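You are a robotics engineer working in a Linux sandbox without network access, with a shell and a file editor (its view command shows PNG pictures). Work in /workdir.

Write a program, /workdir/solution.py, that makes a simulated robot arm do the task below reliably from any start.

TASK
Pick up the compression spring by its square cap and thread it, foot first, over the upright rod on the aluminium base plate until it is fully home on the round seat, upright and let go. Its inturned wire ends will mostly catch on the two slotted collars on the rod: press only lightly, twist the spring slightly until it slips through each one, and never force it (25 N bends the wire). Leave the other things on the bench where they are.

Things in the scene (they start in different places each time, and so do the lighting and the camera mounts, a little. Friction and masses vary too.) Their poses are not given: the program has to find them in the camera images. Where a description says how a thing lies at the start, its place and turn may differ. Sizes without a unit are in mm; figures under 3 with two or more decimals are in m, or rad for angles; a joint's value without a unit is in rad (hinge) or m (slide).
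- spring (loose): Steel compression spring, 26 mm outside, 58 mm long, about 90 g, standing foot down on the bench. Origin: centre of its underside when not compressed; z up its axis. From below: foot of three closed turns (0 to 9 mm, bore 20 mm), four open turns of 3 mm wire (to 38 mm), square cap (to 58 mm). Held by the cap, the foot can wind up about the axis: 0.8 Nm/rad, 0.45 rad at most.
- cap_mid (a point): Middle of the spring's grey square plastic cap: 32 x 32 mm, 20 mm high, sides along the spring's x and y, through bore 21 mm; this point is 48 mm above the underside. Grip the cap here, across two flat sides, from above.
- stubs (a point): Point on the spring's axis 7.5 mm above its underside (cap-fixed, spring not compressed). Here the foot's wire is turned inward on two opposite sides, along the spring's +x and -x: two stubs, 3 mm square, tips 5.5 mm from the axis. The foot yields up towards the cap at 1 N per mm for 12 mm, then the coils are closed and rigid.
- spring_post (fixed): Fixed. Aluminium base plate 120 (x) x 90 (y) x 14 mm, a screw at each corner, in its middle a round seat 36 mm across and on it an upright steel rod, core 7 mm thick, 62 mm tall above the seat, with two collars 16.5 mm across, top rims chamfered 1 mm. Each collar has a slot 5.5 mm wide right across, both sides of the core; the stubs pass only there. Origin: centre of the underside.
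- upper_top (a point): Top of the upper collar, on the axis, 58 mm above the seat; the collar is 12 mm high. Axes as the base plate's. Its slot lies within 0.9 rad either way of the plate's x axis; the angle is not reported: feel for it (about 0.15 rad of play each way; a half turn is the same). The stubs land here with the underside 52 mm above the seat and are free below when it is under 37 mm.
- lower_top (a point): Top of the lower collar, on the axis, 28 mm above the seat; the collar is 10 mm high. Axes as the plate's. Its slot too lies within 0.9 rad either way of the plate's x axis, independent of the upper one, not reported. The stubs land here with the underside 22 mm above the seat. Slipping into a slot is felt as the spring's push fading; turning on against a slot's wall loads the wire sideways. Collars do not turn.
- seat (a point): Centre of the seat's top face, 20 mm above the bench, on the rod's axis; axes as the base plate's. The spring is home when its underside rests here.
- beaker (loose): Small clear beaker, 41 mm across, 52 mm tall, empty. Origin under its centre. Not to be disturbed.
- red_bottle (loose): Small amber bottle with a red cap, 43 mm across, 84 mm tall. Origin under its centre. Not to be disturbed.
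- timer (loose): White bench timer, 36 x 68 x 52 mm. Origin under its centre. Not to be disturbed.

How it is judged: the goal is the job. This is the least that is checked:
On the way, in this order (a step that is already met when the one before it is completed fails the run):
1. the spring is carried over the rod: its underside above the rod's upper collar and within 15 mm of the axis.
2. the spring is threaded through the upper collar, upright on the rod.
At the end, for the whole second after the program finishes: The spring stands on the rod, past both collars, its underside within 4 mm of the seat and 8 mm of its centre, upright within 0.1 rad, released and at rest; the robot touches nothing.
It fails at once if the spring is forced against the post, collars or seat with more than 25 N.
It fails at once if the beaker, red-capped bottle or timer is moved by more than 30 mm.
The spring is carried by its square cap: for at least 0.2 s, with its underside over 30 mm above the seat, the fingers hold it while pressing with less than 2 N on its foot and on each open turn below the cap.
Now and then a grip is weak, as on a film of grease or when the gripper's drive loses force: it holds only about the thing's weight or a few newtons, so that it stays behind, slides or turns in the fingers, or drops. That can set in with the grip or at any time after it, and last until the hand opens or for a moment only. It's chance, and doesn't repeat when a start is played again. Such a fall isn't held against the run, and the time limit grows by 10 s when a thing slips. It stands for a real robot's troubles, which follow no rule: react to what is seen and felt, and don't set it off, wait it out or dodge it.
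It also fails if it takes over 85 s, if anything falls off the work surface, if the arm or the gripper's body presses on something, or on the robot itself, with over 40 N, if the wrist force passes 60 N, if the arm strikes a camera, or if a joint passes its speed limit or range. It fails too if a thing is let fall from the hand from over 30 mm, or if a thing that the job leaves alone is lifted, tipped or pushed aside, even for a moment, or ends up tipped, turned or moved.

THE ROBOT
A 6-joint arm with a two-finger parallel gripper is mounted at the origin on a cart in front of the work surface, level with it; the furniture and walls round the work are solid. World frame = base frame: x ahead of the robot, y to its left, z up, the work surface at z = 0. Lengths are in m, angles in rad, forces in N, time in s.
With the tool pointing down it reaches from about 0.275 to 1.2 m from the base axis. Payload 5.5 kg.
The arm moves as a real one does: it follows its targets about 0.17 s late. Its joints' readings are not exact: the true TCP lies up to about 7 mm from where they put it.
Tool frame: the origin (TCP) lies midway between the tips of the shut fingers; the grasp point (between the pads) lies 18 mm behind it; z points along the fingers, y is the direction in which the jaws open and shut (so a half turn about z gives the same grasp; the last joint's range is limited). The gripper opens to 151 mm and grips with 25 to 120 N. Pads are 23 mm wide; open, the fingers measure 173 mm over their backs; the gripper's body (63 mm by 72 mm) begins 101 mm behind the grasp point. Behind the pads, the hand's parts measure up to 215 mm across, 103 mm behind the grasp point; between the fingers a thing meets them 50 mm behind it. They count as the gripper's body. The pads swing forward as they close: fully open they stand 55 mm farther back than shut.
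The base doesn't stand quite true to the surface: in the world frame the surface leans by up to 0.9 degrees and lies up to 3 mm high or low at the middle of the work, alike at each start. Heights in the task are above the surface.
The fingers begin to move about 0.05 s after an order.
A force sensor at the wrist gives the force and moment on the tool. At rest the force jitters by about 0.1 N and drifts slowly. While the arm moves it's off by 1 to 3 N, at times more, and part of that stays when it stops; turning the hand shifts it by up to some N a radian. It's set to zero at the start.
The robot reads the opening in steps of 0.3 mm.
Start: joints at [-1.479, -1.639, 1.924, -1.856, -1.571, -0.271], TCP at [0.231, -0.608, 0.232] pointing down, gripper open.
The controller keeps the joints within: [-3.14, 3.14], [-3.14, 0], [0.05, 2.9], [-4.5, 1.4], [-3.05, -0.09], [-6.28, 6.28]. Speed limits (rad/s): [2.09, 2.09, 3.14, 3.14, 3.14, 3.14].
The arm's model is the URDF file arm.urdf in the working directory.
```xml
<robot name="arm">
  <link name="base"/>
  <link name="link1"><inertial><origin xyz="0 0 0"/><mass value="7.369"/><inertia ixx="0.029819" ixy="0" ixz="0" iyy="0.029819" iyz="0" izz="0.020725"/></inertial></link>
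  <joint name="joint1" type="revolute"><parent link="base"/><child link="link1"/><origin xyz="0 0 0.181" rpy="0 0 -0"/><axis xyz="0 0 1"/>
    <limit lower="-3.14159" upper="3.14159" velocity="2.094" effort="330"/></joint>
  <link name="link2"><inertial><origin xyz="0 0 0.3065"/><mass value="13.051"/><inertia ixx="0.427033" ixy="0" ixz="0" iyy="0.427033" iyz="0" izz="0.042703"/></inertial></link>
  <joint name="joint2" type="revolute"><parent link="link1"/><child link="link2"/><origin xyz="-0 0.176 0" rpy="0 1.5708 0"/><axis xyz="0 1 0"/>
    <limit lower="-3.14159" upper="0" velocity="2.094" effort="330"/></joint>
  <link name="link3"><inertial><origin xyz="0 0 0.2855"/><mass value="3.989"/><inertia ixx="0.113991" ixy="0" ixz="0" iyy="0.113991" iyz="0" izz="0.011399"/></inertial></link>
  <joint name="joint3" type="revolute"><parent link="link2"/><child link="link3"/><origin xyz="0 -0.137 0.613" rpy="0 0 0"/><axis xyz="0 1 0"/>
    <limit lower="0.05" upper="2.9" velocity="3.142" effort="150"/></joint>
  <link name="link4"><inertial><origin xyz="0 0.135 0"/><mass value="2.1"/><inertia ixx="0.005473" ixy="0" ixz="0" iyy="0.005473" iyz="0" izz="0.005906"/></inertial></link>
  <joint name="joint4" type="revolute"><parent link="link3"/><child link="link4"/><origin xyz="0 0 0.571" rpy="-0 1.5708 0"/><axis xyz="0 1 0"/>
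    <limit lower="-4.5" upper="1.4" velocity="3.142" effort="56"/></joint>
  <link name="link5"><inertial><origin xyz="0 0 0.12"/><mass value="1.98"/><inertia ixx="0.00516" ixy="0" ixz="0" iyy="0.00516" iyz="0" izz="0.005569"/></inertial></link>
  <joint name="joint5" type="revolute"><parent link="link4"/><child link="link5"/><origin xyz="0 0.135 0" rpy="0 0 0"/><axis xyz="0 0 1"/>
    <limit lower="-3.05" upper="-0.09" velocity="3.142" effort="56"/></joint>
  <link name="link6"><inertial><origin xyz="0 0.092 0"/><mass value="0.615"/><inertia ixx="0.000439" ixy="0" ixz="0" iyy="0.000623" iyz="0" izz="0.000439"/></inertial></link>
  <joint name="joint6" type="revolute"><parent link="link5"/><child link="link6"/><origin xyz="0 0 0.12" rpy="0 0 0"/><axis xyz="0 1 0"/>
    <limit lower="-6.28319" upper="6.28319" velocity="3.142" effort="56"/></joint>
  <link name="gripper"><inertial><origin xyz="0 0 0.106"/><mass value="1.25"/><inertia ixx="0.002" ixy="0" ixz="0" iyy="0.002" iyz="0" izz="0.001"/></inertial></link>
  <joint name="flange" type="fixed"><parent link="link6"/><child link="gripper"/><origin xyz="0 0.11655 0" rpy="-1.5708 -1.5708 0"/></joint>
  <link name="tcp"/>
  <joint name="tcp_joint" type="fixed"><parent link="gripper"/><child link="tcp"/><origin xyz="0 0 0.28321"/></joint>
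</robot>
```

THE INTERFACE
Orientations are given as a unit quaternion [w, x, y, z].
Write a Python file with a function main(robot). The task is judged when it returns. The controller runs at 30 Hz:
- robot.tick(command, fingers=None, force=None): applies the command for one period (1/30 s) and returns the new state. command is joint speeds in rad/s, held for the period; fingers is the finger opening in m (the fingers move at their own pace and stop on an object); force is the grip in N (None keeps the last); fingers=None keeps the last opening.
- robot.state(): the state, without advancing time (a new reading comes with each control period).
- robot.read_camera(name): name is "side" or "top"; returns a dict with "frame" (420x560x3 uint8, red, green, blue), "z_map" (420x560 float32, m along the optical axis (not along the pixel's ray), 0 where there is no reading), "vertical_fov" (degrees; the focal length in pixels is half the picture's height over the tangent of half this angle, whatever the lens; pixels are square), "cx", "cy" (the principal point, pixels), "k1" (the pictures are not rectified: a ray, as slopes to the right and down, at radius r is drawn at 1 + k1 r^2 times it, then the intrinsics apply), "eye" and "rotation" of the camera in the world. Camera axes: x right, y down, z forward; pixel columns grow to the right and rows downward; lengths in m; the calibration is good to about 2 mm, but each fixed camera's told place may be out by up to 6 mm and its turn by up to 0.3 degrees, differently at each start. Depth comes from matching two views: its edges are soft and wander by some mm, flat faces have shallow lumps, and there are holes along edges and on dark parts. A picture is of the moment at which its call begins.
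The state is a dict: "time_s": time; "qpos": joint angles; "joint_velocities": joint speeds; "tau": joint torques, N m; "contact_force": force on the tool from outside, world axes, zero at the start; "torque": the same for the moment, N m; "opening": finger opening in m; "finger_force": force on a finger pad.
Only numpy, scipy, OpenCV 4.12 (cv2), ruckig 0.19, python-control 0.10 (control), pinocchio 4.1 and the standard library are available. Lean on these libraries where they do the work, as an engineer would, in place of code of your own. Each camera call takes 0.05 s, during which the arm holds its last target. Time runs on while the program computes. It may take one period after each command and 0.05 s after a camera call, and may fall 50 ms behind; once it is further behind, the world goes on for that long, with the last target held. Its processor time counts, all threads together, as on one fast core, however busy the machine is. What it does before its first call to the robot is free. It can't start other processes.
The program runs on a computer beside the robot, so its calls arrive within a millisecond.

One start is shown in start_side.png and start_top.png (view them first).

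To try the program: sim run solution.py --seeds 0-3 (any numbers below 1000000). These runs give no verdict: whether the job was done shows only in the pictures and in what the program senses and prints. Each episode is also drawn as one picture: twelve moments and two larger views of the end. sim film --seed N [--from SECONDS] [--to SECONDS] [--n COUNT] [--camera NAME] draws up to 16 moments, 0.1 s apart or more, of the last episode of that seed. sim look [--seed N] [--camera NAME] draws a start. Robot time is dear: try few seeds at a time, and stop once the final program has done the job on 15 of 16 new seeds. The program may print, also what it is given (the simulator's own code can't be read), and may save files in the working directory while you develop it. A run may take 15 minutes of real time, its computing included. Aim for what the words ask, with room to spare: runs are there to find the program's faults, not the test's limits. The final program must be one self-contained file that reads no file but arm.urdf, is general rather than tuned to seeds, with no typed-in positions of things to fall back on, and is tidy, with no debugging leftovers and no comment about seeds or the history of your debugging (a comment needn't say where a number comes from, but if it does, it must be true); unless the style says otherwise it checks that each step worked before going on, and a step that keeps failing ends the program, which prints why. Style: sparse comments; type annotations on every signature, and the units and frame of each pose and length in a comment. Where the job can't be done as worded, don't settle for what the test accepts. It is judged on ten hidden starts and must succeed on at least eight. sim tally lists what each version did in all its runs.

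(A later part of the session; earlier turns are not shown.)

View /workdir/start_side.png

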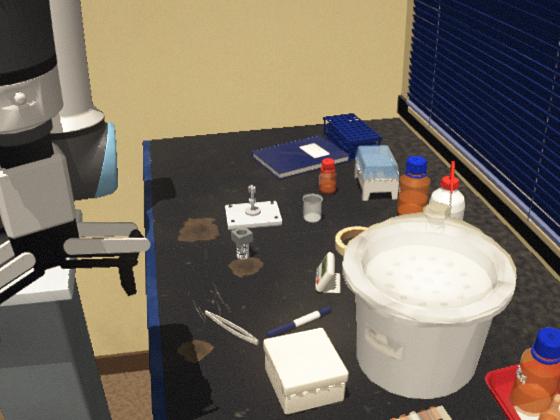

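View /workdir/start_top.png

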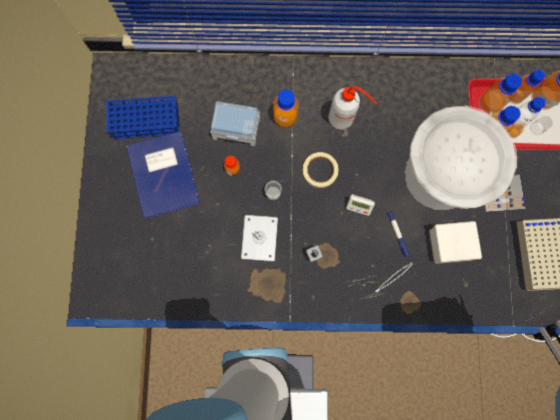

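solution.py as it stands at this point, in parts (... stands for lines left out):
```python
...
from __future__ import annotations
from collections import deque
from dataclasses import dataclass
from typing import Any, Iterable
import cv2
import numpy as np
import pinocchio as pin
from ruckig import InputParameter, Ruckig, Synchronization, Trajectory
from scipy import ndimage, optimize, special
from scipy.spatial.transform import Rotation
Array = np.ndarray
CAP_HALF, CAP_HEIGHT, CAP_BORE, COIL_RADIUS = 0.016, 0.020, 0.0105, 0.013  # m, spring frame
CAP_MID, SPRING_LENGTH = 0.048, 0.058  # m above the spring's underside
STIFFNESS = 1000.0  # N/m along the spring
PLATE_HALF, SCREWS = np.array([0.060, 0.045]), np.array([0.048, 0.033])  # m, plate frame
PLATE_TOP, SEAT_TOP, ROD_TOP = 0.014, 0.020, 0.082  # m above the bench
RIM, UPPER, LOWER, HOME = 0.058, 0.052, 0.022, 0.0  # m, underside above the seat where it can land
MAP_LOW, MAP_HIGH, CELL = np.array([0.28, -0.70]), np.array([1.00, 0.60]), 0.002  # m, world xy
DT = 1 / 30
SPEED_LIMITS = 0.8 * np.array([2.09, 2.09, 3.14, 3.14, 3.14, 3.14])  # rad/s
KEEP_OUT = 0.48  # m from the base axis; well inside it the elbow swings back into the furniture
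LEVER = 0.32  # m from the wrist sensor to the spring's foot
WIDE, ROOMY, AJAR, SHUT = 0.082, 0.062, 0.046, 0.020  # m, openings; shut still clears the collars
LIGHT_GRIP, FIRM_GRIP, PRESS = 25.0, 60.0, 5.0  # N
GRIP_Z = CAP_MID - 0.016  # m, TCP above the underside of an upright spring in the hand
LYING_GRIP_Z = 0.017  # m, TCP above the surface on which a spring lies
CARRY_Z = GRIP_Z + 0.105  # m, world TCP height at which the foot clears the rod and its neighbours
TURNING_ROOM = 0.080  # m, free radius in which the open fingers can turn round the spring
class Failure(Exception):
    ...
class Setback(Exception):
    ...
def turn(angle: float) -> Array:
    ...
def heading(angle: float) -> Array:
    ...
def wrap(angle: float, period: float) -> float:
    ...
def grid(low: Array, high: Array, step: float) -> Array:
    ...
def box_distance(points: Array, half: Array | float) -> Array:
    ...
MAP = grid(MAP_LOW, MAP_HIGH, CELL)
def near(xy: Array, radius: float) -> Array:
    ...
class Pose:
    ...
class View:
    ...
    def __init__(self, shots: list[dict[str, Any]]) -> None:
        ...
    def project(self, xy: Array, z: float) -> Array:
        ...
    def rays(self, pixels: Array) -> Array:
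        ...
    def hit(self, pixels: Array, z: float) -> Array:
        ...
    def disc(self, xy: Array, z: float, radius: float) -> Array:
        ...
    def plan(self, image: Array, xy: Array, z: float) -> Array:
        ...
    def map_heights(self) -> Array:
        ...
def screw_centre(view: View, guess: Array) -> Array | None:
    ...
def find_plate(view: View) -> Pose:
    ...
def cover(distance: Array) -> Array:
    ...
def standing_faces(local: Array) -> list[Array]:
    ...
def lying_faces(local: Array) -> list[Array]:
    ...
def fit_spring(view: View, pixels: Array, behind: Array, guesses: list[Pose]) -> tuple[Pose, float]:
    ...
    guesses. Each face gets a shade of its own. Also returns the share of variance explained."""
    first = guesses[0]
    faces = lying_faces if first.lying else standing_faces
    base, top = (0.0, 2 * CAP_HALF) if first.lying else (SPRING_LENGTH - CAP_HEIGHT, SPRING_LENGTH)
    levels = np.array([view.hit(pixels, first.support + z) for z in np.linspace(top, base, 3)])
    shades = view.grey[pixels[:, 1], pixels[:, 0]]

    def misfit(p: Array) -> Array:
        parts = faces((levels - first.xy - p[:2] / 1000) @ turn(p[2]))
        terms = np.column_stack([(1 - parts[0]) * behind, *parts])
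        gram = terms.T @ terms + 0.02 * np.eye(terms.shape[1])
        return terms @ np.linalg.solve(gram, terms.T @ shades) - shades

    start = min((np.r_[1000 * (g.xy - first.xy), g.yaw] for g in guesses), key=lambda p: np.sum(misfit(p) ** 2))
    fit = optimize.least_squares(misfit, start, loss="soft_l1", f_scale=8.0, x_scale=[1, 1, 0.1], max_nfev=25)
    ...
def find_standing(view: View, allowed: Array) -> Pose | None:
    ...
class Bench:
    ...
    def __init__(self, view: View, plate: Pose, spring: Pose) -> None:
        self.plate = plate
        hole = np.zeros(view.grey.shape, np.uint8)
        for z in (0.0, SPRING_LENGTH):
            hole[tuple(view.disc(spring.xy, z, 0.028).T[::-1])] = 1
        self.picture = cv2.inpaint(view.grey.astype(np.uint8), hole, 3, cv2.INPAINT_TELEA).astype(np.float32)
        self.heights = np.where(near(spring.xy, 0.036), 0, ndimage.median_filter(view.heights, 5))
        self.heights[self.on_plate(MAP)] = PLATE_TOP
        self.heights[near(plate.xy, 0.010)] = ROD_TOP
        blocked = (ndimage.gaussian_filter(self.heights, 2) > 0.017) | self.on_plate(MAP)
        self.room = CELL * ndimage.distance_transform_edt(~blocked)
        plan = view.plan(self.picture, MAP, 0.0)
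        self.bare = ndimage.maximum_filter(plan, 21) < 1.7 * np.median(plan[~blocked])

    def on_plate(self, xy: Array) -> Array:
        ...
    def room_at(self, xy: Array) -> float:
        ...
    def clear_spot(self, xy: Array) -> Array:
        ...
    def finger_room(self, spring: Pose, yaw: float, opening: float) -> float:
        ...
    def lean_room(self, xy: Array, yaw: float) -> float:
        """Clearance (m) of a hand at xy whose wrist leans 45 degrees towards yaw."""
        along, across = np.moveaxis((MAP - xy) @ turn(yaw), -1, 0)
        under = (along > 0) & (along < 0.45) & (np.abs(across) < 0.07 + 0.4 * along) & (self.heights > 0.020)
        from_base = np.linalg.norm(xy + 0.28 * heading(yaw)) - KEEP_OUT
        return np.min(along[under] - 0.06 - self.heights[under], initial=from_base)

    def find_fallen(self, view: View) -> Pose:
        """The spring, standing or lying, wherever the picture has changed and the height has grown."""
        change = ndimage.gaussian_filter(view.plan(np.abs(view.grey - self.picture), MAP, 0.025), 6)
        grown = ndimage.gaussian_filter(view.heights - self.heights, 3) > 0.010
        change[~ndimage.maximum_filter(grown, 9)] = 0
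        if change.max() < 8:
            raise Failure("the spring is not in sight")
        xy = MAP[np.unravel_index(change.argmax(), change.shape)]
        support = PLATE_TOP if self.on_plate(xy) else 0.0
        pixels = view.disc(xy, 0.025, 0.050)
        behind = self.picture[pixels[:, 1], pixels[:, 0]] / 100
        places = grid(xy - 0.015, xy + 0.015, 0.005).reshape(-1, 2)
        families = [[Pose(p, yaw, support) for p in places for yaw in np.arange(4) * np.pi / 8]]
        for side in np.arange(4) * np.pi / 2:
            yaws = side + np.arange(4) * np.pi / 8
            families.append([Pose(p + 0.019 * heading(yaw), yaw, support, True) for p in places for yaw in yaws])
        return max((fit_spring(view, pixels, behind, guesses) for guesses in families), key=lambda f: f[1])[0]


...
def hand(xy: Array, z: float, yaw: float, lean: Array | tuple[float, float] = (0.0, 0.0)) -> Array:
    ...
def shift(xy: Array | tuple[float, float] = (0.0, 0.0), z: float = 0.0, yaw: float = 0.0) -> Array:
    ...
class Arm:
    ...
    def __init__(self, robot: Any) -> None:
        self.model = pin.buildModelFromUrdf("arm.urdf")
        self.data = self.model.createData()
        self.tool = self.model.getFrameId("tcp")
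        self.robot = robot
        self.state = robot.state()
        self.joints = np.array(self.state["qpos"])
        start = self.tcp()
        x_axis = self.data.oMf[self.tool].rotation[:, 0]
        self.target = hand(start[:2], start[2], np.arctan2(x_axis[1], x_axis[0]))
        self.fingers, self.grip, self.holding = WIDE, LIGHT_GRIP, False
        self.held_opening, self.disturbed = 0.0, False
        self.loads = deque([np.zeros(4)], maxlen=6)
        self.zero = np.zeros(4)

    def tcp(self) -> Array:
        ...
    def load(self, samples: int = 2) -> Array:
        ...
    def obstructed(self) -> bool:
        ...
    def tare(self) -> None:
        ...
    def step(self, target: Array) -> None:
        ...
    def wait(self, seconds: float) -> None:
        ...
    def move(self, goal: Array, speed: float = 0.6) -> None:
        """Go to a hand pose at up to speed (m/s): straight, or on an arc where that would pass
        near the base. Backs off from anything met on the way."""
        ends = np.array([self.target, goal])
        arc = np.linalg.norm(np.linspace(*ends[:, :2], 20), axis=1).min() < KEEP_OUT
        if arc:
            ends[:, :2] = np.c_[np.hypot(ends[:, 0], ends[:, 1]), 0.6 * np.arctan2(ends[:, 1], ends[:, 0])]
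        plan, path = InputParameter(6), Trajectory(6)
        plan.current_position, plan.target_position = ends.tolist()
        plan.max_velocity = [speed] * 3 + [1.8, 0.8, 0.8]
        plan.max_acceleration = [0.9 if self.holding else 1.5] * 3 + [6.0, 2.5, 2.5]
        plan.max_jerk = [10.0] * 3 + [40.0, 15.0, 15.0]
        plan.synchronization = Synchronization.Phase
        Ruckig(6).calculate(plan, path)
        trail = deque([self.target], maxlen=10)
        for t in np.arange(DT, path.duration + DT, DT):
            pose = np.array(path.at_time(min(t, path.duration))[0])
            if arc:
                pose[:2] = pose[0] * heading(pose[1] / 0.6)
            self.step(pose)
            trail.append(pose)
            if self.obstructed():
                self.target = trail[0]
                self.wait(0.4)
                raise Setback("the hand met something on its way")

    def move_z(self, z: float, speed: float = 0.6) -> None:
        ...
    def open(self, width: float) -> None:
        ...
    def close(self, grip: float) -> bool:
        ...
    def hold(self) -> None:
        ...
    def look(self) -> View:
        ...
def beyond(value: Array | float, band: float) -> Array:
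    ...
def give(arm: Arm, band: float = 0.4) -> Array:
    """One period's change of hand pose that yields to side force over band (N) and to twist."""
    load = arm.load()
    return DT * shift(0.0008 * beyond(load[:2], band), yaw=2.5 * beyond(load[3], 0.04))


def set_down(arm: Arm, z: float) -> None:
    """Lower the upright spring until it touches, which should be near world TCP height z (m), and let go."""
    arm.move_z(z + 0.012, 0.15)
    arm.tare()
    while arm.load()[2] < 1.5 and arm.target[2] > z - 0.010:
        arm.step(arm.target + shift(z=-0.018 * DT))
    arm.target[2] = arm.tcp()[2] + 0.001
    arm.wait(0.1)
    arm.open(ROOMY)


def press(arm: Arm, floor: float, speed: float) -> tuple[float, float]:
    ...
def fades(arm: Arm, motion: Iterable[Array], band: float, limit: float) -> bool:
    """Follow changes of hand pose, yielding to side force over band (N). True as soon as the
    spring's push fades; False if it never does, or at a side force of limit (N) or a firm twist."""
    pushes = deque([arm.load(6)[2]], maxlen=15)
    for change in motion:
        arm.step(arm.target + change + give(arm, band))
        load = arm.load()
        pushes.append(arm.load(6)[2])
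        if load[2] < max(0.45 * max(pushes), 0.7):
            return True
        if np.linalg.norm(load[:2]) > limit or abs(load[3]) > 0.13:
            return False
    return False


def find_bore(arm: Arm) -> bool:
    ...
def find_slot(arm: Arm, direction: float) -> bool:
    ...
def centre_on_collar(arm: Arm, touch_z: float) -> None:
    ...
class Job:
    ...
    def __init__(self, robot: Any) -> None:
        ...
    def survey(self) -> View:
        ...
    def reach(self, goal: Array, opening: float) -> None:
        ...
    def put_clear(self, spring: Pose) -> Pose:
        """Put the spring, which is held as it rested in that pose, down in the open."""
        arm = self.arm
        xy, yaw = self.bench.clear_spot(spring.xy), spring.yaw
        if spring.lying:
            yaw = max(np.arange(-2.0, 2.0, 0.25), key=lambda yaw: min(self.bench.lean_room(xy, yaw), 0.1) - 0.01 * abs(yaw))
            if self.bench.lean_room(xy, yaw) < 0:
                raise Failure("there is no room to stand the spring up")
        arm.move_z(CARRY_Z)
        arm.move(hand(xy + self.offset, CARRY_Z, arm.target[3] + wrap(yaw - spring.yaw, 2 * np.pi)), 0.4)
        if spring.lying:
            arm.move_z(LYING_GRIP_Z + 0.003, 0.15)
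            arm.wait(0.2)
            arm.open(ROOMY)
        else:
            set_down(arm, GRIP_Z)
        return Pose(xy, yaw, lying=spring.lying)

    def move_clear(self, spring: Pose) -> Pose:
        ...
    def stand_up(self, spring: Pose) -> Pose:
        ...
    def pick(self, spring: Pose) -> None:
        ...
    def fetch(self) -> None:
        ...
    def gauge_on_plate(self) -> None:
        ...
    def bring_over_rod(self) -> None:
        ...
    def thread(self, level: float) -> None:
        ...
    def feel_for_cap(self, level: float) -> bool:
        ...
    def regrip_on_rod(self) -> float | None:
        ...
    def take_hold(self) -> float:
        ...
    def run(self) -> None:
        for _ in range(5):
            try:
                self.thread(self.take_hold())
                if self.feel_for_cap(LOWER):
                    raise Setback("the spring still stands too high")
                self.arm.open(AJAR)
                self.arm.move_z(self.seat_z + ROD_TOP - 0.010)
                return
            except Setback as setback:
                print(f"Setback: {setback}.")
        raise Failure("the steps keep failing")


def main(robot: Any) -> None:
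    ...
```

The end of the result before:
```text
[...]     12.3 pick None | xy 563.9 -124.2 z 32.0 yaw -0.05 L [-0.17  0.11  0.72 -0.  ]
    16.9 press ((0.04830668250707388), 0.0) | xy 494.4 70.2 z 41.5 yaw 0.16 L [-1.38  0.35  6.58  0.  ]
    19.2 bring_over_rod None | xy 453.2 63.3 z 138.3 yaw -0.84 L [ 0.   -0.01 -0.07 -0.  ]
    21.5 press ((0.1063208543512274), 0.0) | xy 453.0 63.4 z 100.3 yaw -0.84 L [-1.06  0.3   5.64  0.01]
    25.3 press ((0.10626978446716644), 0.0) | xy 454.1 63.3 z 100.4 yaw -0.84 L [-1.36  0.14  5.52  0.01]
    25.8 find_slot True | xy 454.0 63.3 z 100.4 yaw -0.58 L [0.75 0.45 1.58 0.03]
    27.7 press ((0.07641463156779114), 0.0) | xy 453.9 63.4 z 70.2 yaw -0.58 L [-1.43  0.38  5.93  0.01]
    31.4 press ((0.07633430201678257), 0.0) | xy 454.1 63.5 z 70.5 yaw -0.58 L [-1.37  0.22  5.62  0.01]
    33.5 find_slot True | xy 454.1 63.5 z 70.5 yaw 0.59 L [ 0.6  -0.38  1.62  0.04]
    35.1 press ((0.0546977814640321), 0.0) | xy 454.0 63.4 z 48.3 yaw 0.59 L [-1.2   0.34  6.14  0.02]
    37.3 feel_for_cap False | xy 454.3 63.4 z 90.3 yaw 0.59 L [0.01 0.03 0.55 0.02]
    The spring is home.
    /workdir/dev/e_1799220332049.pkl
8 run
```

```bash
cd /workdir; python3 - <<'E'
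import pickle,glob,numpy as np
def elbow(L):
    q1,q2=L[:,19],L[:,20]; r=.613*np.cos(q2)
    return np.c_[r*np.cos(q1)-.176*np.sin(q1), r*np.sin(q1)+.176*np.cos(q1), .181-.613*np.sin(q2)]
hits=np.array([elbow(pickle.load(open(f'dev/e_{n}.pkl','rb'))[0])[-1] for n in(1799219077659,1799219078502)]); print(hits)
d=hits[1,:2]-hits[0,:2]; n=np.array([d[1],-d[0]]); n/=np.linalg.norm(n); print(n)
for f in sorted(glob.glob('dev/e_*.pkl'))[12:]:
    L=pickle.load(open(f,'rb'))[0]; e=elbow(L)
    m=np.linalg.norm(e[:,None]-np.linspace(*hits,10),axis=2).min(1); i=m.argmin()
    print(f[-10:],'%.3f'%m[i],e[i].round(3),L[i,6:9].round(3),'t',L[i,0].round(1))
E
```

```text
[[-0.28360536  0.22012355  0.70812297]
 [-0.23271415  0.25896112  0.71534845]]
[ 0.60666882 -0.79495468]
616285.pkl 0.165 [-0.094  0.198  0.78 ] [0.528 0.075 0.131] t 51.7
667417.pkl 0.138 [-0.129  0.19   0.776] [0.502 0.123 0.129] t 21.2
735971.pkl 0.142 [-0.114  0.207  0.773] [0.506 0.062 0.131] t 26.2
873253.pkl 0.172 [-0.085  0.201  0.78 ] [0.531 0.054 0.13 ] t 18.8
878477.pkl 0.112 [-0.141  0.218  0.764] [0.483 0.056 0.137] t 22.8
890237.pkl 0.137 [-0.201  0.13   0.772] [0.417 0.286 0.13 ] t 57.6
904871.pkl 0.198 [-0.045  0.23   0.774] [ 0.507 -0.093  0.137] t 2.0
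116650.pkl 0.127 [-0.163  0.17   0.773] [0.477 0.191 0.139] t 19.6
119509.pkl 0.139 [-0.141  0.174  0.778] [0.497 0.179 0.138] t 19.8
126427.pkl 0.198 [-0.045  0.23   0.774] [ 0.507 -0.093  0.137] t 2.0
128638.pkl 0.168 [-0.088  0.202  0.78 ] [0.531 0.053 0.138] t 19.2
224199.pkl 0.167 [-0.09   0.202  0.779] [0.531 0.055 0.138] t 19.2
278772.pkl 0.168 [-0.093  0.193  0.782] [0.536 0.09  0.139] t 19.5
278947.pkl 0.074 [-0.174  0.23   0.75 ] [0.453 0.056 0.138] t 19.8
280966.pkl 0.056 [-0.233  0.199  0.741] [0.418 0.135 0.139] t 20.0
282574.pkl 0.234 [-0.023  0.188  0.79 ] [0.589 0.029 0.139] t 19.0
332049.pkl 0.074 [-0.176  0.227  0.751] [0.453 0.063 0.138] t 19.2
334380.pkl 0.149 [-0.091  0.254  0.759] [ 0.47  -0.067  0.138] t 18.8
336970.pkl 0.135 [-0.103  0.261  0.754] [ 0.46  -0.06   0.137] t 14.2
343215.pkl 0.145 [-0.152  0.157  0.78 ] [0.48 0.24 0.14] t 26.8
```

```bash
cd /workdir; python3 - <<'E'
exec(open('dev/rep.py').read())
rep('''        load = arm.load()
        pushes.append''','''        load = arm.load()
        arm.zero[3] += load[3] * DT / 1.5  # the moment's zero creeps as the hand turns
        pushes.append''')
rep("    arm.move_z(z + 0.012, 0.15)","    arm.move_z(z + 0.020, 0.15)")
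rep('''                self.arm.move_z(self.seat_z + ROD_TOP - 0.010)
''','''                self.arm.move_z(CARRY_Z - 0.010)
                self.arm.wait(0.2)
''')
rep('''        xy, yaw = self.bench.clear_spot(spring.xy), spring.yaw
        if spring.lying:
            yaw = max(np.arange(-2.0, 2.0, 0.25), key=lambda yaw: min(self.bench.lean_room(xy, yaw), 0.1) - 0.01 * abs(yaw))
            if self.bench.lean_room(xy, yaw) < 0:
                raise Failure("there is no room to stand the spring up")
''','''        xy = self.bench.clear_spot(spring.xy)
        yaw = self.bench.best_lean(xy) if spring.lying else spring.yaw
''')
rep('''    def find_fallen(''','''    def best_lean(self, xy: Array) -> float:
        """The world yaw towards which a hand at xy can best lean, away from the base if it can."""
        yaw = max(np.arange(-2.0, 2.0, 0.25), key=lambda a: min(self.lean_room(xy, a), 0.1) - 0.01 * abs(a))
        if self.lean_room(xy, yaw) < 0:
            raise Failure("there is no room to stand the spring up")
        return yaw

    def find_fallen(''')
rep('''        self.held_opening, self.disturbed = 0.0, False
''','''        self.held_opening = 0.0  # m
        self.disturbed = False  # the opening has changed since the grip, as it does in a slip
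''')
rep('''        self.bare = ndimage''','''        # Thin things that the depth misses still show as bright.
        self.bare = ndimage''')
rep('''        if arc:
            ends[:, :2] = np.c_[np.hypot(ends[:, 0], ends[:, 1]), 0.6 * np.arctan2(ends[:, 1], ends[:, 0])]''','''        scale = 0.6  # m of path per rad of bearing
        if arc:
            ends[:, :2] = np.c_[np.hypot(ends[:, 0], ends[:, 1]), scale * np.arctan2(ends[:, 1], ends[:, 0])]''')
rep("heading(pose[1] / 0.6)","heading(pose[1] / scale)")
rep('''    def misfit(p: Array) -> Array:
''','''    def misfit(p: Array) -> Array:
        """p is a world shift x, y (mm) from the first guess, and a yaw."""
''')
E
awk 'length>120' solution.py; python3 -m pyflakes solution.py 2>&1 | head; sed -n '/^class Arm/,$p' solution.py
```

```text
class Arm:
    """Motion in hand poses, the gripper, and the wrist load."""

    def __init__(self, robot: Any) -> None:
        self.model = pin.buildModelFromUrdf("arm.urdf")
        self.data = self.model.createData()
        self.tool = self.model.getFrameId("tcp")
        self.robot = robot
        self.state = robot.state()
        self.joints = np.array(self.state["qpos"])
        start = self.tcp()
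        x_axis = self.data.oMf[self.tool].rotation[:, 0]
        self.target = hand(start[:2], start[2], np.arctan2(x_axis[1], x_axis[0]))
        self.fingers, self.grip, self.holding = WIDE, LIGHT_GRIP, False
        self.held_opening = 0.0  # m
        self.disturbed = False  # the opening has changed since the grip, as it does in a slip
        self.loads = deque([np.zeros(4)], maxlen=6)
        self.zero = np.zeros(4)

    def tcp(self) -> Array:
        """The measured TCP (m, world)."""
        pin.framesForwardKinematics(self.model, self.data, np.asarray(self.state["qpos"]))
        return self.data.oMf[self.tool].translation.copy()

    def load(self, samples: int = 2) -> Array:
        """World force x, y, z (N) and moment about z (N m) on the spring's foot since the last tare.

        The side force is taken from the wrist moments, which are far steadier than the forces.
        """
        return np.mean(list(self.loads)[-samples:], axis=0) - self.zero

    def obstructed(self) -> bool:
        return np.linalg.norm(self.state["contact_force"]) > 15.0

    def tare(self) -> None:
        self.wait(0.5)
        self.zero = np.mean(self.loads, axis=0)

    def step(self, target: Array) -> None:
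        """Command a hand pose for one control period."""
        goal = pin.exp3(np.array([-target[5], target[4], 0.0])) @ pin.rpy.rpyToMatrix(np.pi, 0.0, target[3])
        joints = self.joints.copy()
        for _ in range(2):
            jacobian = pin.computeFrameJacobian(self.model, self.data, joints, self.tool, pin.LOCAL_WORLD_ALIGNED)
            frame = pin.updateFramePlacement(self.model, self.data, self.tool)
            error = np.r_[target[:3] - frame.translation, pin.log3(goal @ frame.rotation.T)]
            joints += np.linalg.solve(jacobian, error)
        if np.any((joints < self.model.lowerPositionLimit + 0.05) | (joints > self.model.upperPositionLimit - 0.05)):
            raise Failure("the hand cannot reach there")
        speeds = (joints - self.joints) / DT
        speeds /= max(1.0, np.max(np.abs(speeds) / SPEED_LIMITS))
        self.joints += speeds * DT
        self.target = np.array(target)
        self.state = self.robot.tick(speeds, fingers=self.fingers, force=self.grip)
        force, moment = self.state["contact_force"], self.state["torque"]
        self.loads.append(np.array([-moment[1] / LEVER, moment[0] / LEVER, force[2], moment[2]]))
        self.disturbed |= abs(self.state["opening"] - self.held_opening) > 0.0007
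        if self.holding and self.state["opening"] < SHUT + 0.002:
            self.holding = False
            raise Setback("the spring has left the fingers")

    def wait(self, seconds: float) -> None:
        for _ in range(round(seconds / DT)):
            self.step(self.target)

    def move(self, goal: Array, speed: float = 0.6) -> None:
        """Go to a hand pose at up to speed (m/s): straight, or on an arc where that would pass
        near the base. Backs off from anything met on the way."""
        ends = np.array([self.target, goal])
        arc = np.linalg.norm(np.linspace(*ends[:, :2], 20), axis=1).min() < KEEP_OUT
        scale = 0.6  # m of path per rad of bearing
        if arc:
            ends[:, :2] = np.c_[np.hypot(ends[:, 0], ends[:, 1]), scale * np.arctan2(ends[:, 1], ends[:, 0])]
        plan, path = InputParameter(6), Trajectory(6)
        plan.current_position, plan.target_position = ends.tolist()
        plan.max_velocity = [speed] * 3 + [1.8, 0.8, 0.8]
        plan.max_acceleration = [0.9 if self.holding else 1.5] * 3 + [6.0, 2.5, 2.5]
        plan.max_jerk = [10.0] * 3 + [40.0, 15.0, 15.0]
        plan.synchronization = Synchronization.Phase
        Ruckig(6).calculate(plan, path)
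        trail = deque([self.target], maxlen=10)
        for t in np.arange(DT, path.duration + DT, DT):
            pose = np.array(path.at_time(min(t, path.duration))[0])
            if arc:
                pose[:2] = pose[0] * heading(pose[1] / scale)
            self.step(pose)
            trail.append(pose)
            if self.obstructed():
                self.target = trail[0]
                self.wait(0.4)
                raise Setback("the hand met something on its way")

    def move_z(self, z: float, speed: float = 0.6) -> None:
        """Go straight up or down to the world TCP height z (m) at up to speed (m/s)."""
        self.move(self.target + shift(z=z - self.target[2]), speed)

    def open(self, width: float) -> None:
        """Open the fingers to width (m)."""
        self.holding, self.fingers = False, width
        for _ in range(60):
            self.wait(DT)
            if self.state["opening"] > width - 0.002:
                return
        raise Failure("the fingers do not open")

    def close(self, grip: float) -> bool:
        """Close with grip (N); True if the fingers stop on something as wide as the spring."""
        self.grip, start = grip, self.fingers
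        openings: deque[float] = deque(maxlen=5)
        for _ in range(60):
            meeting_cap = abs(self.fingers - 2 * CAP_HALF) < 0.003
            self.fingers = max(SHUT, self.fingers - (0.035 if meeting_cap else 0.12) * DT)
            self.wait(DT)
            if self.obstructed():
                self.open(start)
                raise Setback("a finger met something while closing")
            openings.append(self.state["opening"])
            if self.fingers == SHUT and len(openings) == 5 and np.ptp(openings) < 0.0005:
                break
        return openings[-1] > SHUT + 0.003

    def hold(self) -> None:
        """Take a firm grip across the cap's flats, turning the hand if the pads meet its corners."""
        direction, last_skew = 1.0, np.inf
        for _ in range(5):
            self.close(FIRM_GRIP)
            opening = self.state["opening"]
            if opening < 2 * COIL_RADIUS + 0.001:
                break
            strong = self.state["finger_force"] > FIRM_GRIP / 2
            if strong and opening < 2 * CAP_HALF:
                self.holding, self.held_opening, self.disturbed = True, opening, False
                return
            self.open(opening + 0.014)
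            if strong:
                skew = (opening - 0.030) / 0.026  # rad, roughly
                direction, last_skew = (direction if skew < last_skew else -direction), skew
                self.move(self.target + shift(yaw=direction * skew))
                self.wait(0.15)
        self.open(ROOMY)
        raise Setback("no firm grip on the cap")

    def look(self) -> View:
        return View([self.robot.read_camera("top") for _ in range(3)])


# ---------------------------------------------------------------- touch


def beyond(value: Array | float, band: float) -> Array:
    """The part of a value, or of a vector's length, that exceeds band."""
    return value * max(0.0, 1 - band / max(np.linalg.norm(value), 1e-9))


def give(arm: Arm, band: float = 0.4) -> Array:
    """One period's change of hand pose that yields to side force over band (N) and to twist."""
    load = arm.load()
    return DT * shift(0.0008 * beyond(load[:2], band), yaw=2.5 * beyond(load[3], 0.04))


def set_down(arm: Arm, z: float) -> None:
    """Lower the upright spring until it touches, which should be near world TCP height z (m), and let go."""
    arm.move_z(z + 0.020, 0.15)
    arm.tare()
    while arm.load()[2] < 1.5 and arm.target[2] > z - 0.010:
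        arm.step(arm.target + shift(z=-0.018 * DT))
    arm.target[2] = arm.tcp()[2] + 0.001
    arm.wait(0.1)
    arm.open(ROOMY)


def press(arm: Arm, floor: float, speed: float) -> tuple[float, float]:
    """Lower the spring at speed (m/s), not below the world TCP height floor (m), until it bears on
    something with PRESS or a weak grip lets it slide. Returns the world TCP height (m) at which it
    now just touches, and how far (m) it slid: zero for a firm grip."""
    noticed = 1.2  # N
    bearing, free_z = 0, arm.tcp()[2]
    for _ in range(round(10 / DT)):
        load, z = arm.load(4), arm.tcp()[2]
        side, touch_z = np.linalg.norm(load[:2]), z + load[2] / STIFFNESS
        bearing = bearing + 1 if load[2] > PRESS - 1.0 else 0
        if bearing >= 7:
            return touch_z, 0.0
        if load[2] < noticed + 0.3 * side:
            free_z = touch_z
        if free_z - touch_z > 0.003:
            arm.target[2] = z
            return touch_z, free_z - touch_z
        if z < floor:
            raise Setback("the spring does not push back")
        rate = np.clip(1 - load[2] / PRESS, -1, 1) * (speed if load[2] < noticed else 0.012)
        arm.step(arm.target + give(arm) + shift(z=-rate * DT * np.clip(2 - side / 3, 0, 1)))
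    raise Setback("the spring is jammed sideways")


def fades(arm: Arm, motion: Iterable[Array], band: float, limit: float) -> bool:
    """Follow changes of hand pose, yielding to side force over band (N). True as soon as the
    spring's push fades; False if it never does, or at a side force of limit (N) or a firm twist."""
    pushes = deque([arm.load(6)[2]], maxlen=15)
    for change in motion:
        arm.step(arm.target + change + give(arm, band))
        load = arm.load()
        arm.zero[3] += load[3] * DT / 1.5  # the moment's zero creeps as the hand turns
        pushes.append(arm.load(6)[2])
        if load[2] < max(0.45 * max(pushes), 0.7):
            return True
        if np.linalg.norm(load[:2]) > limit or abs(load[3]) > 0.13:
            return False
    return False


def find_bore(arm: Arm) -> bool:
    """Slide the foot in a spiral on the upper collar's rim until it drops over. A side force well
    above friction comes from the chamfer or the core and points to the axis, so it is followed.

    True if that leads to a second wall: then the foot is round the collar already.
    """
    pitch, reach, stride = 0.0025, 0.008, 0.007 * DT  # m
    firm = 3.0  # N
    angles = np.sqrt(4 * np.pi / pitch * np.arange(0, np.pi * reach**2 / pitch, stride))
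    spiral = [shift(pitch * a / (2 * np.pi) * heading(a)) for a in angles]
    enclosed = False
    if not fades(arm, np.diff(spiral, axis=0), firm, firm):
        side = arm.load()[:2]
        if np.linalg.norm(side) < firm:
            raise Setback("the foot does not go over the rod")
        way = side / np.linalg.norm(side)
        arm.target[:2] = arm.tcp()[:2]
        if not fades(arm, [shift(way * stride)] * round(0.007 / stride), firm, 2 * firm):
            enclosed = arm.load()[:2] @ way < -firm
    arm.target[:2] = arm.tcp()[:2]
    return enclosed


def find_slot(arm: Arm, direction: float) -> bool:
    """With the stubs on a collar, twist by up to a good half turn until they slip into its slot."""
    change = 0.55 * DT
    return fades(arm, [shift(yaw=direction * change)] * round((np.pi + 0.3) / change), band=0.8, limit=9.0)


def centre_on_collar(arm: Arm, touch_z: float) -> None:
    """Lift the stubs off the collar they touch at world TCP height touch_z (m), and centre the
    foot round it by feeling for its sides. A weak grip feels none, and the hand stays put."""
    arm.move_z(touch_z + 0.001)
    for _ in range(6):
        arm.step(arm.target + give(arm))
    for axis in np.eye(2):
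        start, walls = arm.target.copy(), []
        for direction in (axis, -axis):
            arm.target = start.copy()
            while arm.load()[:2] @ direction > -1.2:
                if (arm.target - start)[:2] @ direction > 0.0065:
                    arm.target = start
                    return
                arm.step(arm.target + shift(direction * 0.006 * DT))
            walls.append((arm.tcp() - start[:3])[:2] @ axis)
        arm.target = start + shift(axis * np.mean(walls))
        arm.wait(0.2)


# ---------------------------------------------------------------- the job


class Job:
    """The steps of the task. A place that the camera sees becomes a TCP place by adding offset."""

    def __init__(self, robot: Any) -> None:
        self.arm = Arm(robot)
        self.parking = self.arm.target.copy()
        view = self.arm.look()
        self.plate = find_plate(view)
        self.spring = find_standing(view, ~near(self.plate.xy, 0.05))
        if self.spring is None:
            raise Failure("the spring is not in sight")
        self.bench = Bench(view, self.plate, self.spring)
        self.offset = np.zeros(2)  # m, world xy
        self.rod = self.plate.xy.copy()  # m, world TCP xy over the rod
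        self.seat_z = GRIP_Z + SEAT_TOP  # m, world TCP height that holds the spring home

    def survey(self) -> View:
        """Take the empty hand out of the way and look from above."""
        self.arm.move_z(max(self.arm.target[2], CARRY_Z - 0.02))
        self.arm.move(self.parking)
        return self.arm.look()

    def reach(self, goal: Array, opening: float) -> None:
        """Bring the fingers, with that opening (m), down on a hand pose from above."""
        arm = self.arm
        arm.move_z(max(arm.target[2], CARRY_Z - 0.02))
        arm.fingers = opening
        arm.move(hand(goal[:2], CARRY_Z, goal[3]))
        arm.move(hand(goal[:2], CARRY_Z, goal[3], goal[4:]))
        arm.move_z(goal[2] + 0.035)
        arm.move(goal, 0.08)
        arm.wait(0.15)

    def put_clear(self, spring: Pose) -> Pose:
        """Put the spring, which is held as it rested in that pose, down in the open."""
        arm = self.arm
        xy = self.bench.clear_spot(spring.xy)
        yaw = self.bench.best_lean(xy) if spring.lying else spring.yaw
        arm.move_z(CARRY_Z)
        arm.move(hand(xy + self.offset, CARRY_Z, arm.target[3] + wrap(yaw - spring.yaw, 2 * np.pi)), 0.4)
        if spring.lying:
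            arm.move_z(LYING_GRIP_Z + 0.003, 0.15)
            arm.wait(0.2)
            arm.open(ROOMY)
        else:
            set_down(arm, GRIP_Z)
        return Pose(xy, yaw, lying=spring.lying)

    def move_clear(self, spring: Pose) -> Pose:
        """Take the spring out of a tight place, across whichever flats leave more room."""
        yaws = [spring.yaw] if spring.lying else [spring.yaw, spring.yaw + np.pi / 2]
        yaw = max(yaws, key=lambda yaw: self.bench.finger_room(spring, yaw, ROOMY))
        opening = ROOMY if self.bench.finger_room(spring, yaw, ROOMY) > 0.006 else AJAR
        if self.bench.finger_room(spring, yaw, opening) < 0:
            raise Failure("there is no room for the fingers round the spring")
        z = spring.support + (LYING_GRIP_Z if spring.lying else GRIP_Z)
        self.reach(hand(spring.xy + self.offset, z, wrap(yaw, np.pi)), opening)
        self.arm.hold()
        return self.put_clear(spring)

    def stand_up(self, spring: Pose) -> Pose:
        """Grip a lying spring at 45 degrees: a half turn of the hand then brings it upright."""
        arm = self.arm
        overlap = 0.007  # m by which the TCP passes the cap's middle towards the foot
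        xy = spring.xy + self.offset - overlap * heading(spring.yaw)
        yaw = wrap(spring.yaw, np.pi)
        self.reach(hand(xy, LYING_GRIP_Z, yaw, np.pi / 4 * heading(spring.yaw)), ROOMY)
        arm.hold()
        arm.move_z(CAP_MID + 0.025)
        arm.move(arm.target + shift(yaw=-np.copysign(np.pi, yaw)))
        set_down(arm, CAP_MID - overlap)
        return Pose(xy - self.offset, spring.yaw)

    def pick(self, spring: Pose) -> None:
        """Centre the spring under the hand by pinching it both ways, see where the camera then
        puts it, which gives the offset, and take hold."""
        arm = self.arm
        xy, yaw = spring.xy + self.offset, wrap(spring.yaw, np.pi / 2)
        self.reach(hand(xy, GRIP_Z, yaw - np.pi / 2), WIDE)
        for pinch in (yaw - np.pi / 2, yaw):
            arm.move(hand(xy, GRIP_Z, pinch))
            arm.wait(0.1)
            found = arm.close(LIGHT_GRIP)
            arm.open(WIDE)
            if not found:
                raise Setback("the fingers missed the cap")
        seen = find_standing(self.survey(), near(spring.xy, 0.025))
        if seen is None:
            raise Setback("the spring no longer stands where it was")
        self.offset = xy - seen.xy
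        self.rod = self.plate.xy + self.offset
        self.reach(hand(xy, GRIP_Z, yaw), ROOMY)
        arm.hold()

    def fetch(self) -> None:
        """Get the spring, wherever and however it rests, upright into the hand."""
        spring, self.spring = self.spring or self.bench.find_fallen(self.survey()), None
        crowded = self.bench.room_at(spring.xy) < TURNING_ROOM
        if crowded or (spring.lying and self.bench.lean_room(spring.xy, spring.yaw) < 0.02):
            spring = self.move_clear(spring)
        if spring.lying:
            spring = self.stand_up(spring)
        self.pick(spring)

    def gauge_on_plate(self) -> None:
        """Stand the spring on the plate beside the seat, to learn its height and to prove the grip."""
        arm = self.arm
        expected = GRIP_Z + PLATE_TOP  # m, world TCP height
        arm.move_z(CARRY_Z)
        arm.move(hand(self.rod + 0.042 * heading(self.plate.yaw), CARRY_Z, self.plate.yaw), 0.4)
        arm.move_z(expected + 0.028, 0.2)
        for _ in range(3):
            arm.tare()
            touch_z, slid = press(arm, expected - 0.018, 0.025)
            if not slid and not arm.disturbed and abs(touch_z - expected) < 0.007:
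                self.seat_z = touch_z + SEAT_TOP - PLATE_TOP
                return
            print("The spring has slipped in the fingers: gripping again.")
            arm.open(AJAR)
            arm.move_z(expected)
            arm.wait(0.2)
            arm.hold()
            arm.move_z(expected + 0.006)
        raise Setback("the spring does not stand firmly on the plate")

    def bring_over_rod(self) -> None:
        """Hover over the rod, turned to one end of the range in which the slots lie."""
        arm = self.arm
        clear_z = self.seat_z + RIM + 0.026
        arm.move_z(clear_z)
        arm.move(hand(self.rod, clear_z, self.plate.yaw - 1.0), 0.2)
        arm.tare()

    def thread(self, level: float) -> None:
        """Work the held spring, its underside at most level (m) above the seat, down to the seat.

        Let go on the upper collar it would topple, so a weak grip is renewed only on the lower one.
        """
        arm = self.arm
        seat_z, centred_at, sweeps = self.seat_z, None, 0
        for _ in range(14):
            touch_z, slid = press(arm, seat_z - 0.012, 0.020)
            height = touch_z + slid - seat_z
            level = min(level, min((RIM, UPPER, LOWER, HOME), key=lambda h: abs(h - height)))
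            if level == RIM:
                level = UPPER if find_bore(arm) else RIM
                continue
            seat_z = touch_z - level
            if level == HOME:
                arm.move_z(touch_z - 0.0005)
                arm.wait(0.2)
                return
            if level == LOWER and (slid or abs(seat_z - self.seat_z) > 0.008):
                raise Setback("the spring has slipped in the fingers")
            if centred_at != level and not slid:
                centre_on_collar(arm, touch_z)
                centred_at, self.rod = level, arm.target[:2].copy()
            elif not find_slot(arm, np.copysign(1.0, self.plate.yaw - arm.target[3])):
                centred_at, sweeps = None, sweeps + 1
                if sweeps == 3:
                    break
        raise Setback("the stubs do not pass the collars")

    def feel_for_cap(self, level: float) -> bool:
        """Let go, and pinch over the rod where only a spring at level (m, underside above the
        seat) or higher would be. True if it is there."""
        arm = self.arm
        raised = {UPPER: 0.004, LOWER: 0.014, HOME: 0.0}[level]  # m, to pass over a cap one level down
        arm.open(WIDE - 0.010)
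        arm.move(hand(self.rod, self.seat_z + level + raised, arm.target[3]), 0.1)
        arm.wait(0.15)
        return arm.close(LIGHT_GRIP)

    def regrip_on_rod(self) -> float | None:
        """Find the spring on the rod by touch and hold it; returns its level (m above the seat)."""
        arm = self.arm
        level = next(filter(self.feel_for_cap, (UPPER, LOWER, HOME)), None)
        if level == LOWER:
            arm.open(WIDE - 0.010)
            arm.move_z(self.seat_z + level, 0.1)
            arm.wait(0.15)
        if level is not None:
            arm.hold()
        return level

    def take_hold(self) -> float:
        """From any state, hold the spring on or over the rod; returns its level (m above the seat)."""
        arm = self.arm
        at_rod = np.linalg.norm(arm.target[:2] - self.rod) < 0.015
        threaded = at_rod and arm.tcp()[2] - self.seat_z < LOWER + 0.010
        if arm.holding and not threaded:
            self.spring = self.put_clear(Pose(arm.target[:2] - self.offset, arm.target[3]))
        elif at_rod and (level := self.regrip_on_rod()) is not None:
            return level
        self.fetch()
        self.gauge_on_plate()
        self.bring_over_rod()
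        return RIM

    def run(self) -> None:
        for _ in range(5):
            try:
                self.thread(self.take_hold())
                if self.feel_for_cap(LOWER):
                    raise Setback("the spring still stands too high")
                self.arm.open(AJAR)
                self.arm.move_z(CARRY_Z - 0.010)
                self.arm.wait(0.2)
                return
            except Setback as setback:
                print(f"Setback: {setback}.")
        raise Failure("the steps keep failing")


def main(robot: Any) -> None:
    try:
        Job(robot).run()
        print("The spring is home.")
    except Failure as failure:
        print(f"Stopped: {failure}.")
```

```bash
cd /workdir; md5sum solution.py; sim run solution.py --seeds 200-207 | tee dev/f1 | grep -v -e drawn -e printed: | sed 's/(forces smoothed.*limit)//'
cat > dev/ends.py <<'E'
import sys,re,cv2,numpy as np
fs=re.findall(r'picture: (\S+)',open(sys.argv[1]).read()); T=[]
for f in fs:
    im=cv2.imread(f); a=im[675:,600:][140:320,170:420]
    a=cv2.resize(a,None,fx=2,fy=2,interpolation=cv2.INTER_CUBIC); cv2.putText(a,f.split('_')[-1][:-4],(5,22),0,.8,(0,255,255),2); T.append(a)
while len(T)%4: T.append(0*T[0])
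cv2.imwrite('dev/a.png',np.vstack([np.hstack(T[i:i+4]) for i in range(0,len(T),4)]))
E
python3 dev/ends.py dev/f1
```

View /workdir/dev/a.png

```text
86db254b55b7a1f7835411a973de192d  solution.py
seed 200: ran (44.33 s, 0.26 s of it while the program computed)
  peaks : {'wrist_N': 6.01, 'joint_speed': 0.65}
    The spring is home.
seed 201: ran (29.5 s, 0.3 s of it while the program computed)
  peaks : {'wrist_N': 5.76, 'joint_speed': 0.57}
    The spring is home.
seed 202: ran (40.7 s, 0.3 s of it while the program computed)
  peaks : {'wrist_N': 6.09, 'joint_speed': 0.62}
    The spring is home.
seed 203: ran (44.88 s, 0.28 s of it while the program computed)
  peaks : {'wrist_N': 6.31, 'joint_speed': 0.66}
    The spring is home.
seed 204: ran (33.83 s, 0.3 s of it while the program computed)
  peaks : {'wrist_N': 5.96, 'joint_speed': 0.62}
    The spring is home.
seed 205: ran (44.39 s, 0.29 s of it while the program computed)
  peaks : {'wrist_N': 5.72, 'joint_speed': 0.77}
    The spring is home.
seed 206: ran (56.43 s, 0.26 s of it while the program computed)
  peaks : {'wrist_N': 6.07, 'joint_speed': 0.57}
    The spring is home.
seed 207: ran (46.91 s, 0.28 s of it while the program computed)
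  peaks : {'wrist_N': 5.7, 'joint_speed': 0.57}
    The spring has slipped in the fingers: gripping again.
    The spring is home.
8 run
```

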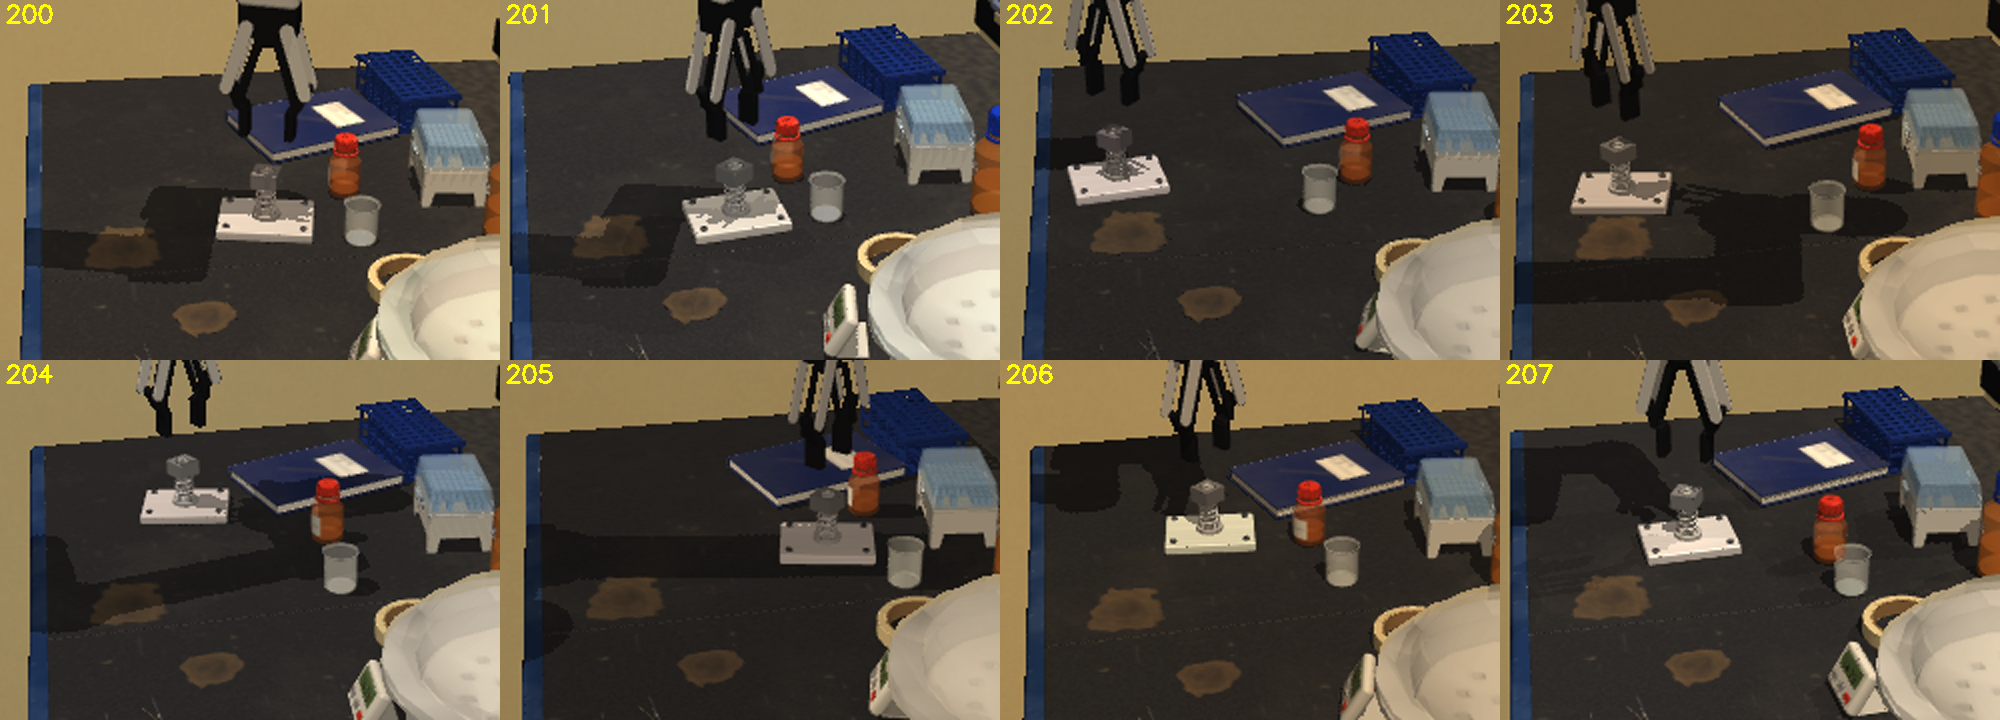

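```bash
cd /workdir; sim run solution.py --seeds 208-215 | tee dev/f2 | grep -v -e drawn -e printed: | sed 's/(forces smoothed.*limit)//'; python3 dev/ends.py dev/f2; sim tally solution.py | tail -20
```

View /workdir/dev/a.png

```text
seed 208: ran (37.13 s, 0.29 s of it while the program computed)
  peaks : {'wrist_N': 6.06, 'joint_speed': 0.65}
    The spring is home.
seed 209: ran (44.38 s, 0.28 s of it while the program computed)
  peaks : {'wrist_N': 5.9, 'joint_speed': 0.64}
    The spring is home.
seed 210: ran (45.38 s, 0.28 s of it while the program computed)
  peaks : {'wrist_N': 6.04, 'joint_speed': 0.62}
    The spring is home.
seed 211: ran (39.78 s, 0.28 s of it while the program computed)
  peaks : {'wrist_N': 6.17, 'joint_speed': 0.57}
    The spring is home.
seed 212: ran (43.97 s, 0.3 s of it while the program computed)
  peaks : {'wrist_N': 5.87, 'joint_speed': 0.57}
    The spring is home.
seed 213: ran (41.51 s, 0.28 s of it while the program computed)
  peaks : {'wrist_N': 5.79, 'joint_speed': 0.67}
    The spring is home.
seed 214: ran (49.06 s, 0.26 s of it while the program computed)
  peaks : {'wrist_N': 7.3, 'joint_speed': 0.62}
    The spring is home.
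seed 215: ran (41.65 s, 0.25 s of it while the program computed)
  peaks : {'wrist_N': 6.11, 'joint_speed': 0.57}
    The spring is home.
8 run
versions 1-7: 50 runs
version 8, dev/off.py: 1 runs, on seeds 33; peak wrist force 7 N, highest fall 0 mm, largest shift of a thing to be left alone 0 mm
version 9, dev/over.py: 1 runs, on seeds 11; peak wrist force 6 N, highest fall 7 mm, largest shift of a thing to be left alone 0 mm
version 10, dev/ecc.py: 1 runs, on seeds 2; peak wrist force 8 N, highest fall 0 mm, largest shift of a thing to be left alone 0 mm
version 11, dev/plate.py: 1 runs, on seeds 12; peak wrist force 8 N, highest fall 62 mm, largest shift of a thing to be left alone 0 mm
version 12, dev/upper.py: 1 runs, on seeds 5; peak wrist force 9 N, highest fall 20 mm, largest shift of a thing to be left alone 0 mm
version 13, dev/ecc.py: 1 runs, on seeds 2; peak wrist force 6 N, highest fall 0 mm, largest shift of a thing to be left alone 0 mm
version 14, dev/cen.py: 1 runs, on seeds 13; peak wrist force 6 N, highest fall 1 mm, largest shift of a thing to be left alone 0 mm
version 15, dev/upper.py: 1 runs, on seeds 5; peak wrist force 6 N, highest fall 0 mm, largest shift of a thing to be left alone 0 mm
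version 16, dev/over.py: 1 runs, on seeds 11; peak wrist force 33 N, highest fall 24 mm, largest shift of a thing to be left alone 0 mm
version 17, dev/over.py: 1 runs, on seeds 11; peak wrist force 6 N, highest fall 17 mm, largest shift of a thing to be left alone 0 mm
version 18, dev/run.py: 8 runs, on seeds 100-107; peak wrist force 6 N, highest fall 0 mm, largest shift of a thing to be left alone 0 mm
version 19, solution.py as it stands: 16 runs, on seeds 200-215; peak wrist force 7 N, highest fall 0 mm, largest shift of a thing to be left alone 0 mm
```

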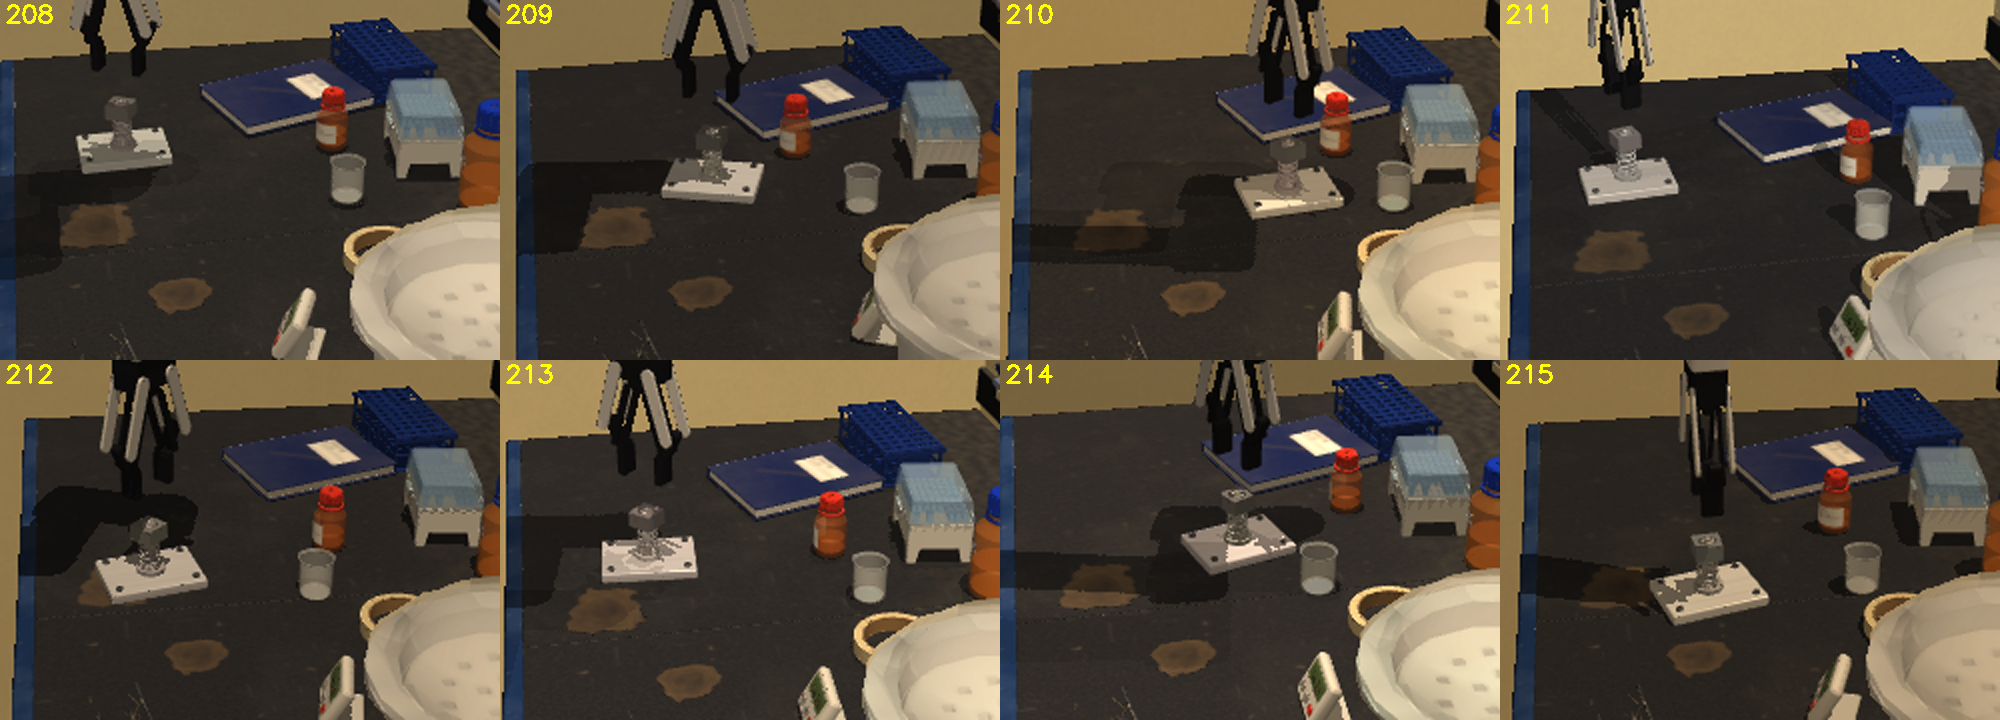

